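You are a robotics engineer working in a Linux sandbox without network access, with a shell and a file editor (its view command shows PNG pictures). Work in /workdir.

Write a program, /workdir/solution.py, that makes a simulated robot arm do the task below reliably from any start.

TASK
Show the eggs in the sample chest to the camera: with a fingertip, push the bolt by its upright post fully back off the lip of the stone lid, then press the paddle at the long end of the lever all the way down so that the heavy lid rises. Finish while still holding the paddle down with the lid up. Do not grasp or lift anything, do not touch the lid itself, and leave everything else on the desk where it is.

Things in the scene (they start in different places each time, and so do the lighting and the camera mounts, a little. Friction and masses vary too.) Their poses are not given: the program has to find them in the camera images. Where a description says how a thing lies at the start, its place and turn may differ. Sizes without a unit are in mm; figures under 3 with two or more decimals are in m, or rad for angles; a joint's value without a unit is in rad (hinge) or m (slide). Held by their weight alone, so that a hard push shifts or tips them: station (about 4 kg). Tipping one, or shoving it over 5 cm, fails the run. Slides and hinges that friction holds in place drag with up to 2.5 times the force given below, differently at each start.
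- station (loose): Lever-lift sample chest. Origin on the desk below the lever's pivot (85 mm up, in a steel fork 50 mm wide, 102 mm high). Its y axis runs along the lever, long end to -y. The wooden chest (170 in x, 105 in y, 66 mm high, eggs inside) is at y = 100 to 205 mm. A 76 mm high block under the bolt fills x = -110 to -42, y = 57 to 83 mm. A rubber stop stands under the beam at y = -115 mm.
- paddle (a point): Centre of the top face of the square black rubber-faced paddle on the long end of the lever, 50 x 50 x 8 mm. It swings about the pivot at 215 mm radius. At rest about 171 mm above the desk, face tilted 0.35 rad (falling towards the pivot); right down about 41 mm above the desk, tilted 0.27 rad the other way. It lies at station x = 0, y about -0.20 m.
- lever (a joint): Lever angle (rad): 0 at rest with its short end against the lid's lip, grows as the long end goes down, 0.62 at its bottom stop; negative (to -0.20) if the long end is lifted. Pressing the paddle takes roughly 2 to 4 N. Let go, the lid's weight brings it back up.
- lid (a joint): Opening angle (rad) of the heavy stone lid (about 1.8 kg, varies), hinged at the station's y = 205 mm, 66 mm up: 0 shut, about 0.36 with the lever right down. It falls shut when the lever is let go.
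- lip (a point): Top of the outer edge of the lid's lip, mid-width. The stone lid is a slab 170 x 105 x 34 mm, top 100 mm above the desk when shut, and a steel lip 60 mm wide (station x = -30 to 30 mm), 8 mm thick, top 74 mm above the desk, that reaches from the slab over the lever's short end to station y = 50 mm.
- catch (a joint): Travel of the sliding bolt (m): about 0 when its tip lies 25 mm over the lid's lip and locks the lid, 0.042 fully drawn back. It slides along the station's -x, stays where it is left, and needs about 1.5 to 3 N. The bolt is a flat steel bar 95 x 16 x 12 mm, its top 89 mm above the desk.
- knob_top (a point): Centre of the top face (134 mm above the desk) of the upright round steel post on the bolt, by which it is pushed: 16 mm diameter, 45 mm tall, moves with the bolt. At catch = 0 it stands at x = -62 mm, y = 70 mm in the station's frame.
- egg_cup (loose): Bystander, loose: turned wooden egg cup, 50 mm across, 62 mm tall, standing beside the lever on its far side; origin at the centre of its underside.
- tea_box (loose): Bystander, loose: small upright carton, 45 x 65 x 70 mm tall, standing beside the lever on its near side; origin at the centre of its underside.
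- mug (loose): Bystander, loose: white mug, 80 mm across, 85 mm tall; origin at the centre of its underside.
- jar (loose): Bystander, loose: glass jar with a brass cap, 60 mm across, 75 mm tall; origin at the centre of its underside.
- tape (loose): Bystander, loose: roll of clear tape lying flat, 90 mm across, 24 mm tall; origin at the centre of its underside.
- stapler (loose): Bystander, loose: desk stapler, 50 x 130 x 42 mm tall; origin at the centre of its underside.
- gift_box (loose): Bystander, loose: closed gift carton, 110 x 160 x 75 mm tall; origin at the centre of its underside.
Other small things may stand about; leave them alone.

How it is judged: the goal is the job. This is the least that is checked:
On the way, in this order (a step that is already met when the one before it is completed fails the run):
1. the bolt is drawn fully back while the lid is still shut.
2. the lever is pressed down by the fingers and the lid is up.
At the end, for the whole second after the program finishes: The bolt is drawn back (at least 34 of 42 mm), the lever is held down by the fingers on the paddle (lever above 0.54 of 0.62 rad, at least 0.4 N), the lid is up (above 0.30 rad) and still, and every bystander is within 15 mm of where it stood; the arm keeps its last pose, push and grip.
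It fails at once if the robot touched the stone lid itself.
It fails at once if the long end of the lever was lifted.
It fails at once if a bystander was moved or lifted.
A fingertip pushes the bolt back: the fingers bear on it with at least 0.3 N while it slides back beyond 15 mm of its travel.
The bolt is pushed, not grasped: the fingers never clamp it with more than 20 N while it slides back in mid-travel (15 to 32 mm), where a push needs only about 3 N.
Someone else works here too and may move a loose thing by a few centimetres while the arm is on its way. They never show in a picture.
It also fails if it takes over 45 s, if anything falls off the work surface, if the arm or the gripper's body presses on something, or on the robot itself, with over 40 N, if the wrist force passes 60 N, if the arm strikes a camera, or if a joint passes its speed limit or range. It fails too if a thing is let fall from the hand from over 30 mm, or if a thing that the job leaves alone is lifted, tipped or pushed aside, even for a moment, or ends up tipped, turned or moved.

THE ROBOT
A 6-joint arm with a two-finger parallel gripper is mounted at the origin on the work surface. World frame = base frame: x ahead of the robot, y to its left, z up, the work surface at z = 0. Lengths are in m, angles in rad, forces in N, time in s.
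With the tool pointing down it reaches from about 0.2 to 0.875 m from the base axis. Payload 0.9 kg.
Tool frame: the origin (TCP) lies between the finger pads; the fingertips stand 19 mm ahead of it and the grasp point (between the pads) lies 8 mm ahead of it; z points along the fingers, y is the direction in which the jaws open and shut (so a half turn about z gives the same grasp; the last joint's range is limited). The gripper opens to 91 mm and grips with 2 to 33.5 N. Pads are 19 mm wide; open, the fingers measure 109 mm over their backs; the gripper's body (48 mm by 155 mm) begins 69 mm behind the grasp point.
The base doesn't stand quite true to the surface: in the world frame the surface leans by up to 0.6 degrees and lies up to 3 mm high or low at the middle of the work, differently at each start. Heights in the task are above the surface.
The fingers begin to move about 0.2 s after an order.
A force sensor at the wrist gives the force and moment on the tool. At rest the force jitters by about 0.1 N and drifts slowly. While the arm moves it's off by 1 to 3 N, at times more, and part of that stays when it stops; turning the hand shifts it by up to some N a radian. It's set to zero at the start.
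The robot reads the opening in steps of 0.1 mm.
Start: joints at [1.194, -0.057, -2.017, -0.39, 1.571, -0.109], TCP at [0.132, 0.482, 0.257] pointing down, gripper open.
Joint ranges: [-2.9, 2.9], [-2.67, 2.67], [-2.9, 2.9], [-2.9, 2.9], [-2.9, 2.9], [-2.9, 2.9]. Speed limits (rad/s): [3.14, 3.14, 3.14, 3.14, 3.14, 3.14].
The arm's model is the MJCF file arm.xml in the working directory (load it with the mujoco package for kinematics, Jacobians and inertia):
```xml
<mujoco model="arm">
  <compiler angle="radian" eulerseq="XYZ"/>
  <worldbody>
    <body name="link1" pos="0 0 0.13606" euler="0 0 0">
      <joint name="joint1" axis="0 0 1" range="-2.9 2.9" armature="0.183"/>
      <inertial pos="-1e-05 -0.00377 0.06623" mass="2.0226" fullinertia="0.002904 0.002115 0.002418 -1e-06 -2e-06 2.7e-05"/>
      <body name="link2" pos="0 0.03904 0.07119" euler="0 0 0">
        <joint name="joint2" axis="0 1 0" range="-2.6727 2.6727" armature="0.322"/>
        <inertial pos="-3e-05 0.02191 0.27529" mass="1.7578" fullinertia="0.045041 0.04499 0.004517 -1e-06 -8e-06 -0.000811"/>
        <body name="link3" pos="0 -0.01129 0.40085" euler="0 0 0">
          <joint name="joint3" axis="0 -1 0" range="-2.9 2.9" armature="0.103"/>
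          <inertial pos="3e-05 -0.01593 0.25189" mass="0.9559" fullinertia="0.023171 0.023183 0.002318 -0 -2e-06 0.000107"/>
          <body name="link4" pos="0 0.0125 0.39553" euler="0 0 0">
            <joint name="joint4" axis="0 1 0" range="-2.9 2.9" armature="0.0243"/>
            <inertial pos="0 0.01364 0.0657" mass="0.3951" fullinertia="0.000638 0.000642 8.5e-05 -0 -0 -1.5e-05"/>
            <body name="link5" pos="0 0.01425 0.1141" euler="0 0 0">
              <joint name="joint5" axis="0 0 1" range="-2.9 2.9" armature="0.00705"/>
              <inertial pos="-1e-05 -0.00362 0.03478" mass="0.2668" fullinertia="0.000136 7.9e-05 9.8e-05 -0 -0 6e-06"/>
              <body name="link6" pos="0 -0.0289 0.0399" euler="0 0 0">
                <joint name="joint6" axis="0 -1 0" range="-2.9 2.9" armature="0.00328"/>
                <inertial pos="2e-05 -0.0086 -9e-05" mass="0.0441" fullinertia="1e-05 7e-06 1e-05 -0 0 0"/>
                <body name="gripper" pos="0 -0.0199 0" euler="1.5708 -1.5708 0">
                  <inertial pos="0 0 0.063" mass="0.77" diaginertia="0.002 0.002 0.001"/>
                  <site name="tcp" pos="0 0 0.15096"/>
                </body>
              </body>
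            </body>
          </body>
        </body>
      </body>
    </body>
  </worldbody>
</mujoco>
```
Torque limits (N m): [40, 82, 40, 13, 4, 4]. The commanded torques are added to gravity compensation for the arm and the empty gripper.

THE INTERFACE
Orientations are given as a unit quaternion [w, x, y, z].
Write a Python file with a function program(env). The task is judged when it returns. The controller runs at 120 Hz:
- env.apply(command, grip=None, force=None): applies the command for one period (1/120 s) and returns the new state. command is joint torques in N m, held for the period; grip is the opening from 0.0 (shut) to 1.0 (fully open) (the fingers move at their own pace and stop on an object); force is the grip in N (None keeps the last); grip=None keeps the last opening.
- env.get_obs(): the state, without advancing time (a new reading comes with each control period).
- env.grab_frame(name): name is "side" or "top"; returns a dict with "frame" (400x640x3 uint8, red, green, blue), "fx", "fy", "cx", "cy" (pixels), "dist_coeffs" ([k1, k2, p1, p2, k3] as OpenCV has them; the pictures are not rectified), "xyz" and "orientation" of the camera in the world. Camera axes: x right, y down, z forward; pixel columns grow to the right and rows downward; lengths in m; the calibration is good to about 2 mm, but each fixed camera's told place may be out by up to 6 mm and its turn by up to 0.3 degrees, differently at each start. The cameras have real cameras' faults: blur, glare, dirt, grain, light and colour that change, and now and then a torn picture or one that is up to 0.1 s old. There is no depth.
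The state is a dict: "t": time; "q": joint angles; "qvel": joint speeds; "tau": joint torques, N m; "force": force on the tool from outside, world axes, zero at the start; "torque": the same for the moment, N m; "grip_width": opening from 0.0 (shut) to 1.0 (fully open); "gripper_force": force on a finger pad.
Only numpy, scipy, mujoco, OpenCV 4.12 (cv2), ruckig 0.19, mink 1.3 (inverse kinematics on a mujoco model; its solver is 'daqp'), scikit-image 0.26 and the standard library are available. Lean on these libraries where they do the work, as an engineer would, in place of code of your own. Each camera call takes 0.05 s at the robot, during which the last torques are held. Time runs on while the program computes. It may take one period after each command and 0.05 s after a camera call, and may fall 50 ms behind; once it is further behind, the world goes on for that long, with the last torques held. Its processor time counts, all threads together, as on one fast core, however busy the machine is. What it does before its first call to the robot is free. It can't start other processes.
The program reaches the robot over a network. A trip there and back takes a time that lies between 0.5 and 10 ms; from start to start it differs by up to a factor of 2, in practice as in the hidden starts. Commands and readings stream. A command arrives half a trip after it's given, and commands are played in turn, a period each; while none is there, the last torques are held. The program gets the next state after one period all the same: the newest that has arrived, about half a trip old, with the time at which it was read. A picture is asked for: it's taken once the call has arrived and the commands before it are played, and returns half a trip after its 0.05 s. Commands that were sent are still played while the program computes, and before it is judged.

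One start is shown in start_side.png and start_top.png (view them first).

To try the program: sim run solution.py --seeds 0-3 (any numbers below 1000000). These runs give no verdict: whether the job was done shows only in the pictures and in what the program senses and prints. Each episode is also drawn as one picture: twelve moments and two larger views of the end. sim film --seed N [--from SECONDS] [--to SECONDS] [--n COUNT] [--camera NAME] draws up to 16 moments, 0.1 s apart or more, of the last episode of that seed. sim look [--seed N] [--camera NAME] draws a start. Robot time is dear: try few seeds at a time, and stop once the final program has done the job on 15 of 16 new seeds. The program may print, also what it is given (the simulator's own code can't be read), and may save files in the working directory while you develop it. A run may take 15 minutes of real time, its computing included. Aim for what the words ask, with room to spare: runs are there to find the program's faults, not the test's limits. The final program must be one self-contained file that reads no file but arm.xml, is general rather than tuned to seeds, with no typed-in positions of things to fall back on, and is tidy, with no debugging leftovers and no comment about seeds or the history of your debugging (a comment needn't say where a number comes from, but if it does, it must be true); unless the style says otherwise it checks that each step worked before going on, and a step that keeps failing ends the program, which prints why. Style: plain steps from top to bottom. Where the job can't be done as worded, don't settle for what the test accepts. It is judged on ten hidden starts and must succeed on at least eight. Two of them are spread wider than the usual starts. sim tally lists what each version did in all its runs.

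View /workdir/start_side.png

View /workdir/start_top.png

```bash
cd /workdir; ls -la; cat arm.xml | head -5; sim --help; nproc; python -V
```

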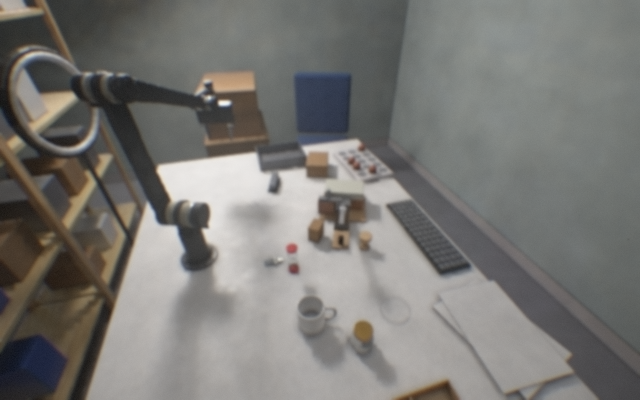

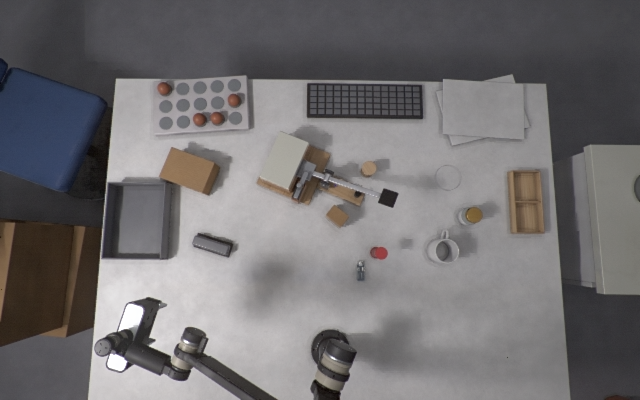

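```text
total 588
drwxr-xr-x  3 agent agent   4096 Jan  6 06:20 .
drwxr-xr-x 23 root  root    4096 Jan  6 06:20 ..
-rw-r--r--  1 agent agent   2070 Jan  1  1970 arm.xml
drwxr-xr-x  2 agent agent   4096 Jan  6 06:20 pics
-rw-r--r--  1 agent agent 294861 Jan  1  1970 start_side.png
-rw-r--r--  1 agent agent 288784 Jan  1  1970 start_top.png
<mujoco model="arm">
  <compiler angle="radian" eulerseq="XYZ"/>
  <worldbody>
    <body name="link1" pos="0 0 0.13606" euler="0 0 0">
      <joint name="joint1" axis="0 0 1" range="-2.9 2.9" armature="0.183"/>
usage: sim [-h] {run,look,film,tally} ...

positional arguments:
  {run,look,film,tally}

options:
  -h, --help            show this help message and exit
4
Python 3.13.15
```

```bash
cd /workdir; sim run --help; sim look --help; sim film --help; ls pics; for s in 1 2; do sim look --seed $s; done; python -c "
import cv2
for n,(x,y) in dict(top=(240,110),side=(270,160)).items():
    im=cv2.imread(f'start_{n}.png'); cv2.imwrite(f'/tmp/z_{n}.png',cv2.resize(im[y:y+130,x:x+180],None,fx=7,fy=7,interpolation=cv2.INTER_CUBIC))
"; pip list 2>/dev/null
```

View /tmp/z_top.png

View /tmp/z_side.png

```text
usage: sim run [-h] [--seeds SEEDS] [--film] program

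positional arguments:
  program

options:
  -h, --help     show this help message and exit
  --seeds SEEDS
  --film
usage: sim look [-h] [--seed SEED] [--camera CAMERA]

options:
  -h, --help       show this help message and exit
  --seed SEED
  --camera CAMERA
usage: sim film [-h] [--seed SEED] [--from START] [--to STOP] [--n N]
                [--camera CAMERA]

options:
  -h, --help       show this help message and exit
  --seed SEED
  --from START
  --to STOP
  --n N
  --camera CAMERA
picture: /workdir/pics/look_1.png
picture: /workdir/pics/look_2.png
```

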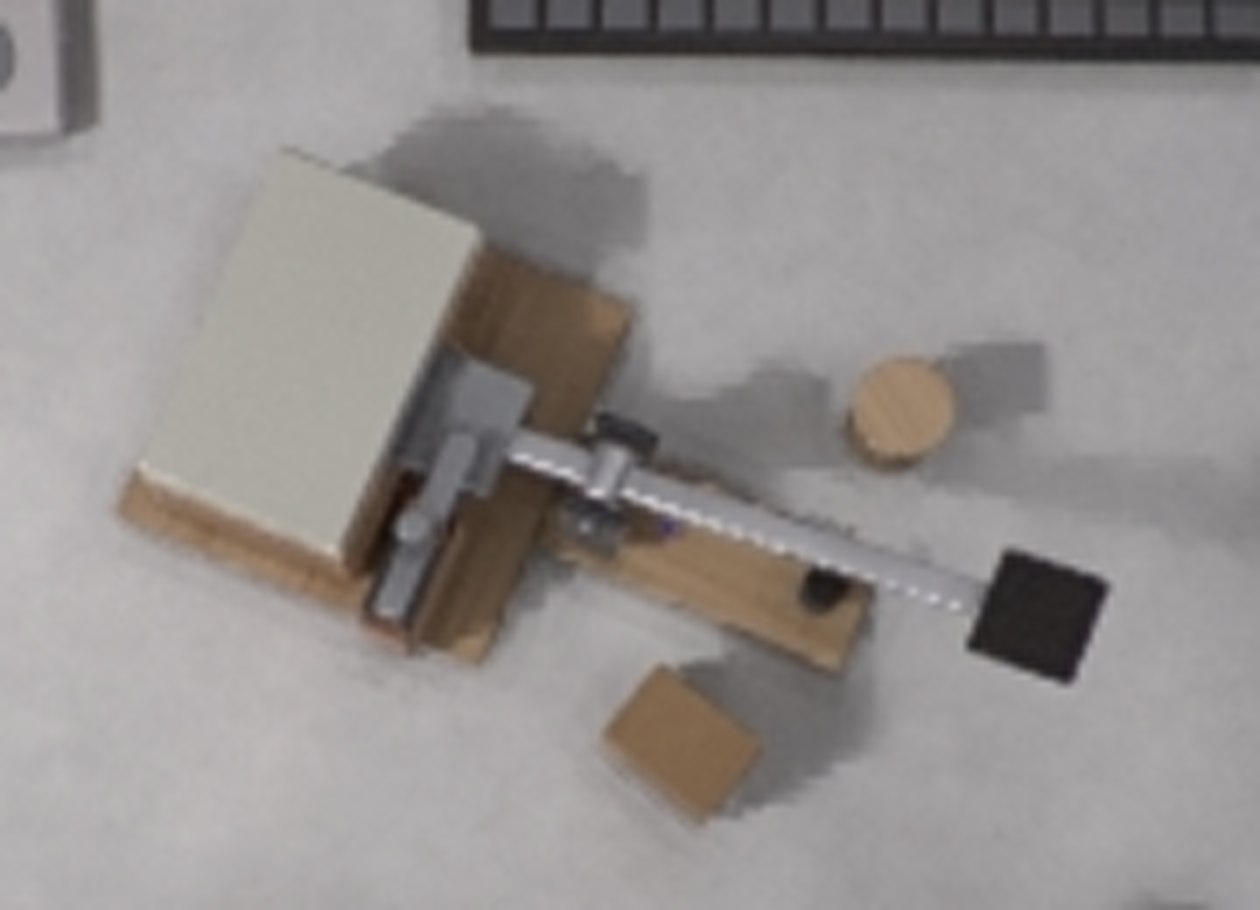

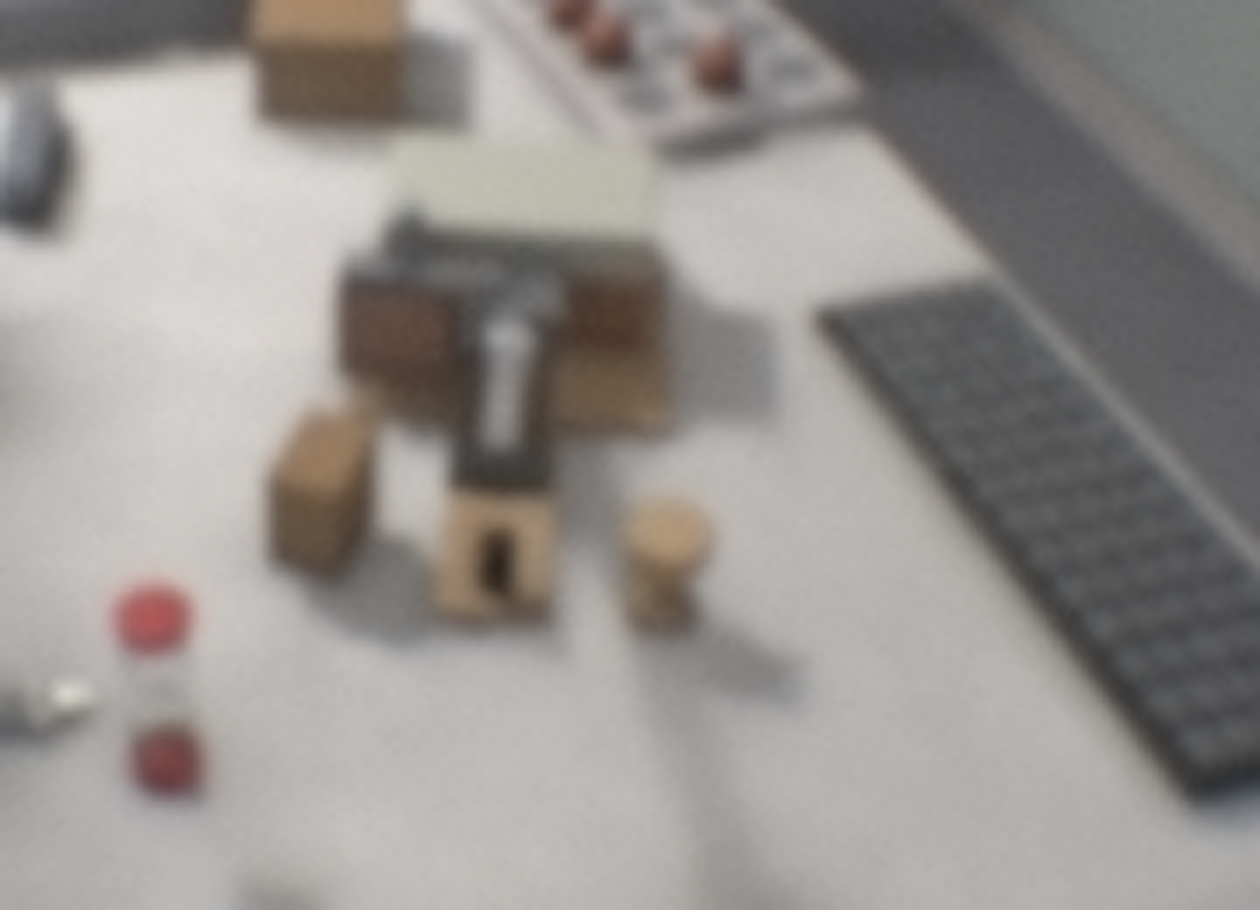

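View /workdir/pics/look_1.png

View /workdir/pics/look_2.png

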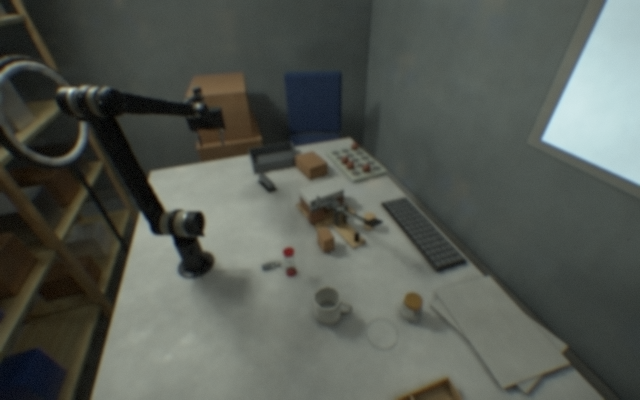

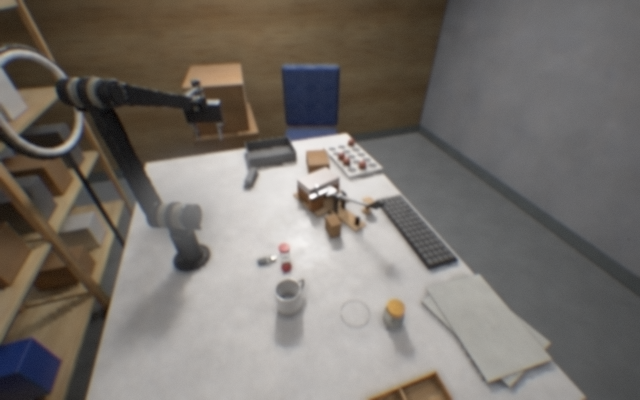

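```bash
cd /workdir; mkdir -p dev/data; cat > dev/cap.py <<'E'
import pickle,time,numpy as np
def program(env):
    o=env.get_obs()
    fr={'top':[env.grab_frame('top') for _ in range(3)],'side':[env.grab_frame('side') for _ in range(2)]}
    pickle.dump((o,fr),open(f'dev/data/c_{time.time():.2f}.pkl','wb'))
    for n in fr: print(n,{k:np.round(v,4) for k,v in fr[n][0].items() if k!='frame'})
    print(o, env.get_obs())
E
time sim run dev/cap.py --seeds 0-5; ls dev/data pics
```

```text
seed 0: ran (1.57 s)
  peaks (forces smoothed over 0.04 s; joint_speed as a share of its limit): {'wrist_N': 0.42, 'joint_speed': 0.02}
  printed:
    top {'fx': np.float64(361.4833), 'fy': np.float64(361.0667), 'cx': np.float64(319.0417), 'cy': np.float64(198.5667), 'dist_coeffs': array([-0.0547,  0.0615,  0.0004,  0.0008, -0.0205]), 'xyz': array([0.3449, 0.0171, 1.2532]), 'orientation': array([ 0.0531, -0.7025,  0.7079, -0.0509])}
    side {'fx': np.float64(290.2), 'fy': np.float64(290.2), 'cx': np.float64(323.3889), 'cy': np.float64(203.0111), 'dist_coeffs': array([0., 0., 0., 0., 0.]), 'xyz': array([ 0.234 , -0.8508,  0.8009]), 'orientation': array([-0.4444,  0.8827, -0.1355,  0.071 ])}
    {'t': 0.0, 'q': array([ 1.19416694, -0.05492194, -2.01996817, -0.38691491,  1.57335396,
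           -0.10923319]), 'qvel': array([ 7.01460698e-04, -4.02883184e-04, -1.42962926e-03, -5.86145051e-04,
           -1.16811173e-03, -5.25758982e-05]), 'tau': array([ 6.85128213e-03, -8.41778001e+00,  9.36526099e+00, -1.98414427e+00,
           -4.25501703e-03,  8.80090185e-03]), 'force': array([0., 0., 0.]), 'torque': array([-7.07645476e-05, -9.95679792e-04,  6.02297061e-04]), 'gripper_force': 0.0, 'grip_width': 1.000065803904365} {'t': 0.2667, 'q': array([ 1.19418916, -0.05491187, -2.01998344, -0.38690423,  1.57335864,
           -0.10922658]), 'qvel': array([-3.58980231e-04,  7.80730737e-05,  6.37643929e-04, -4.63837215e-04,
            7.63430704e-04, -1.50052155e-04]), 'tau': array([-1.32542319e-02, -8.61437172e+00,  9.30736593e+00, -1.84734305e+00,
            1.33530371e-02, -3.24068053e-03]), 'force': array([-0.03479072, -0.14500667, -0.15314083]), 'torque': array([ 0.00071596, -0.0014016 ,  0.00525375]), 'gripper_force': 0.0, 'grip_width': 1.000065803904365}
seed 1: ran (1.57 s)
  peaks (forces smoothed over 0.04 s; joint_speed as a share of its limit): {'wrist_N': 0.42, 'joint_speed': 0.02}
  printed:
    top {'fx': np.float64(361.4833), 'fy': np.float64(361.0667), 'cx': np.float64(319.0417), 'cy': np.float64(198.5667), 'dist_coeffs': array([-0.0547,  0.0615,  0.0004,  0.0008, -0.0205]), 'xyz': array([0.3378, 0.0354, 1.2729]), 'orientation': array([ 0.0528, -0.698 ,  0.7123, -0.0517])}
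    side {'fx': np.float64(290.2), 'fy': np.float64(290.2), 'cx': np.float64(323.3889), 'cy': np.float64(203.0111), 'dist_coeffs': array([0., 0., 0., 0., 0.]), 'xyz': array([ 0.2402, -0.8316,  0.8201]), 'orientation': array([-0.4367,  0.8845, -0.1532,  0.0587])}
    {'t': 0.0, 'q': array([ 1.19512554, -0.05492228, -2.019971  , -0.38691667,  1.57382168,
           -0.10926226]), 'qvel': array([-2.63685019e-04,  2.77205915e-04, -1.24121715e-03, -4.71430343e-05,
            1.52740126e-03,  1.16454377e-03]), 'tau': array([-0.04976533, -8.3633842 ,  9.40668456, -1.98659066, -0.01155924,
            0.02049777]), 'force': array([0., 0., 0.]), 'torque': array([0.0115405 , 0.00769322, 0.00434859]), 'gripper_force': 0.0, 'grip_width': 1.000065803904365} {'t': 0.2667, 'q': array([ 1.19512269, -0.0549174 , -2.01997958, -0.38690247,  1.57382106,
           -0.10926426]), 'qvel': array([ 0.0011121 , -0.00074191, -0.00086319, -0.0011032 , -0.00072214,
           -0.00011447]), 'tau': array([-0.09397906, -8.49291886,  9.39494624, -1.87169306, -0.00957509,
           -0.0250494 ]), 'force': array([-0.09317456,  0.06809433, -0.11639071]), 'torque': array([-0.00730642,  0.00862599,  0.00437332]), 'gripper_force': 0.0, 'grip_width': 1.000065803904365}
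seed 2: ran (1.57 s)
  peaks (forces smoothed over 0.04 s; joint_speed as a share of its limit): {'wrist_N': 0.42, 'joint_speed': 0.02}
  printed:
    top {'fx': np.float64(361.4833), 'fy': np.float64(361.0667), 'cx': np.float64(319.0417), 'cy': np.float64(198.5667), 'dist_coeffs': array([-0.0547,  0.0615,  0.0004,  0.0008, -0.0205]), 'xyz': array([0.3364, 0.0428, 1.2761]), 'orientation': array([-0.0474,  0.7106, -0.6993,  0.0609])}
    side {'fx': np.float64(290.2), 'fy': np.float64(290.2), 'cx': np.float64(323.3889), 'cy': np.float64(203.0111), 'dist_coeffs': array([0., 0., 0., 0., 0.]), 'xyz': array([ 0.2282, -0.8339,  0.8322]), 'orientation': array([-0.4293,  0.8884, -0.1441,  0.0755])}
    {'t': 0.0, 'q': array([ 1.19382202, -0.05491855, -2.01997078, -0.38691585,  1.57168528,
           -0.10923835]), 'qvel': array([-0.00043567, -0.00059424,  0.00084624,  0.00050191,  0.00084203,
           -0.00106525]), 'tau': array([ 2.16542294e-02, -8.48496743e+00,  9.35715797e+00, -1.98319389e+00,
           -2.55979599e-03, -1.58442766e-02]), 'force': array([0., 0., 0.]), 'torque': array([-0.00017716,  0.00167658,  0.0012643 ]), 'gripper_force': 0.0, 'grip_width': 1.000065803904365} {'t': 0.2667, 'q': array([ 1.19381257, -0.05491284, -2.01997784, -0.38690946,  1.57169003,
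           -0.10924316]), 'qvel': array([ 2.40609947e-05, -2.92982407e-04, -5.88183559e-05, -1.03351147e-04,
            1.08849586e-03,  7.67618541e-04]), 'tau': array([ 3.82990670e-02, -8.63525394e+00,  9.30715186e+00, -1.83662248e+00,
            8.32633975e-03,  4.09975519e-03]), 'force': array([ 0.1110878 , -0.13188176, -0.10217994]), 'torque': array([ 0.00327865,  0.01595275, -0.00081445]), 'gripper_force': 0.0, 'grip_width': 1.000065803904365}
seed 3: ran (1.56 s)
  peaks (forces smoothed over 0.04 s; joint_speed as a share of its limit): {'wrist_N': 0.41, 'joint_speed': 0.02}
  printed:
    top {'fx': np.float64(361.4833), 'fy': np.float64(361.0667), 'cx': np.float64(319.0417), 'cy': np.float64(198.5667), 'dist_coeffs': array([-0.0547,  0.0615,  0.0004,  0.0008, -0.0205]), 'xyz': array([0.339 , 0.0312, 1.2739]), 'orientation': array([-0.0504,  0.7135, -0.6975,  0.0423])}
    side {'fx': np.float64(290.2), 'fy': np.float64(290.2), 'cx': np.float64(323.3889), 'cy': np.float64(203.0111), 'dist_coeffs': array([0., 0., 0., 0., 0.]), 'xyz': array([ 0.2055, -0.8248,  0.796 ]), 'orientation': array([-0.4404,  0.8833, -0.1394,  0.0799])}
    {'t': 0.0, 'q': array([ 1.19247273, -0.05492494, -2.01998043, -0.38690921,  1.56776501,
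           -0.10910869]), 'qvel': array([-0.00066521,  0.00072777,  0.00011408,  0.00077216, -0.00028156,
           -0.00074132]), 'tau': array([ 8.42330539e-02, -8.50659323e+00,  9.35650872e+00, -1.95961764e+00,
            4.18787978e-02, -3.14981556e-03]), 'force': array([0., 0., 0.]), 'torque': array([-0.00908519,  0.00142299,  0.00692587]), 'gripper_force': 0.0, 'grip_width': 1.000065803904365} {'t': 0.2583, 'q': array([ 1.19247265, -0.05491245, -2.01998234, -0.38689734,  1.56776204,
           -0.10910869]), 'qvel': array([ 0.00025577, -0.00157471,  0.00070665, -0.00020136, -0.00057985,
            0.00021696]), 'tau': array([ 6.08162437e-02, -8.61823140e+00,  9.30795486e+00, -1.85652718e+00,
            3.27425581e-03,  3.02877977e-02]), 'force': array([-0.11771905,  0.10137254, -0.20680095]), 'torque': array([0.0132843 , 0.00824435, 0.01419093]), 'gripper_force': 0.0, 'grip_width': 1.000065803904365}
seed 4: ran (1.56 s)
  peaks (forces smoothed over 0.04 s; joint_speed as a share of its limit): {'wrist_N': 0.42, 'joint_speed': 0.02}
  printed:
    top {'fx': np.float64(361.4833), 'fy': np.float64(361.0667), 'cx': np.float64(319.0417), 'cy': np.float64(198.5667), 'dist_coeffs': array([-0.0547,  0.0615,  0.0004,  0.0008, -0.0205]), 'xyz': array([0.3358, 0.0238, 1.279 ]), 'orientation': array([-0.0584,  0.7089, -0.7012,  0.0492])}
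    side {'fx': np.float64(290.2), 'fy': np.float64(290.2), 'cx': np.float64(323.3889), 'cy': np.float64(203.0111), 'dist_coeffs': array([0., 0., 0., 0., 0.]), 'xyz': array([ 0.254 , -0.8577,  0.8381]), 'orientation': array([-0.4355,  0.8905, -0.1195,  0.0556])}
    {'t': 0.0, 'q': array([ 1.19511835, -0.05492168, -2.01997125, -0.38690995,  1.57333392,
           -0.10922087]), 'qvel': array([-0.00014478,  0.00036136, -0.00043124, -0.0006198 , -0.00063936,
            0.00028818]), 'tau': array([-0.0359765 , -8.396663  ,  9.39126811, -1.98192101, -0.0445281 ,
           -0.01204261]), 'force': array([0., 0., 0.]), 'torque': array([ 0.00161164, -0.00301431,  0.01410548]), 'gripper_force': 0.0, 'grip_width': 1.000065803904365} {'t': 0.2583, 'q': array([ 1.1951177 , -0.05491277, -2.01998208, -0.38690247,  1.57376823,
           -0.10921751]), 'qvel': array([-0.00011932, -0.00027824,  0.00027713,  0.00137205, -0.00049937,
            0.00054741]), 'tau': array([-0.05950282, -8.48623643,  9.37792622, -1.84281034,  0.02341461,
            0.01227674]), 'force': array([-0.02621586, -0.13418433, -0.18385698]), 'torque': array([ 0.00284297, -0.00271278,  0.00029064]), 'gripper_force': 0.0, 'grip_width': 1.000065803904365}
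seed 5: ran (1.56 s)
  peaks (forces smoothed over 0.04 s; joint_speed as a share of its limit): {'wrist_N': 0.43, 'joint_speed': 0.02}
  printed:
    top {'fx': np.float64(361.4833), 'fy': np.float64(361.0667), 'cx': np.float64(319.0417), 'cy': np.float64(198.5667), 'dist_coeffs': array([-0.0547,  0.0615,  0.0004,  0.0008, -0.0205]), 'xyz': array([0.3374, 0.0357, 1.2619]), 'orientation': array([ 0.0471, -0.6998,  0.7107, -0.0538])}
    side {'fx': np.float64(290.2), 'fy': np.float64(290.2), 'cx': np.float64(323.3889), 'cy': np.float64(203.0111), 'dist_coeffs': array([0., 0., 0., 0., 0.]), 'xyz': array([ 0.2166, -0.8424,  0.8147]), 'orientation': array([-0.4478,  0.8783, -0.1543,  0.065 ])}
    {'t': 0.0, 'q': array([ 1.19487725, -0.05492055, -2.01997193, -0.38692142,  1.57326833,
           -0.10923015]), 'qvel': array([ 3.82778824e-04,  1.50407824e-03, -7.07067290e-04, -1.24247335e-03,
            4.25922436e-04, -7.01175100e-05]), 'tau': array([ 1.15629373e-03, -8.55119601e+00,  9.32664649e+00, -1.96358248e+00,
           -2.88191666e-02,  1.02498838e-02]), 'force': array([0., 0., 0.]), 'torque': array([-0.01357498, -0.00477447, -0.00115814]), 'gripper_force': 0.0, 'grip_width': 1.000065803904365} {'t': 0.2583, 'q': array([ 1.19511263, -0.05490893, -2.01998338, -0.38689815,  1.57362002,
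           -0.10922292]), 'qvel': array([-0.00107663, -0.00104002,  0.00074691, -0.00017492,  0.00040777,
           -0.00081534]), 'tau': array([-0.02506199, -8.64937666,  9.27607284, -1.8526108 , -0.0181504 ,
           -0.01415602]), 'force': array([ 0.05074594, -0.19815506, -0.17582389]), 'torque': array([-0.0052161 , -0.00753919,  0.0174109 ]), 'gripper_force': 0.0, 'grip_width': 1.000065803904365}
6 run
dev/data:
c_1799216532.00.pkl
c_1799216533.28.pkl
c_1799216534.49.pkl
c_1799216534.71.pkl
c_1799216543.56.pkl
c_1799216544.80.pkl

pics:
look_1.png
look_2.png

real	0m24.685s
user	0m0.059s
sys	0m0.024s
```

```bash
cd /workdir; for s in $(seq 6 17); do sim look --seed $s --camera top >/dev/null; done; ls pics; python -c "
import cv2,glob,pickle,numpy as np
T=[];S=[]
for f in sorted(glob.glob('dev/data/c_*')):
    o,fr=pickle.load(open(f,'rb'))
    T.append(cv2.resize(fr['top'][0]['frame'][90:270,220:440,::-1],None,fx=3,fy=3,interpolation=cv2.INTER_CUBIC))
cv2.imwrite('/tmp/a.png',np.vstack([np.hstack(T[:3]),np.hstack(T[3:])]))
T=[cv2.resize(cv2.imread(f)[70:290,200:460],None,fx=1.9,fy=1.9,interpolation=cv2.INTER_CUBIC) for f in sorted(glob.glob('pics/look_*'),key=lambda s:int(s.split('_')[1].split('.')[0]))[2:]]
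cv2.imwrite('/tmp/b.png',np.vstack([np.hstack(T[i:i+4]) for i in (0,4,8)]))
"
```

View /tmp/a.png

View /tmp/b.png

```text
look_1.png
look_10.png
look_11.png
look_12.png
look_13.png
look_14.png
look_2.png
look_3.png
look_4.png
look_5.png
look_6.png
look_7.png
look_8.png
look_9.png
```

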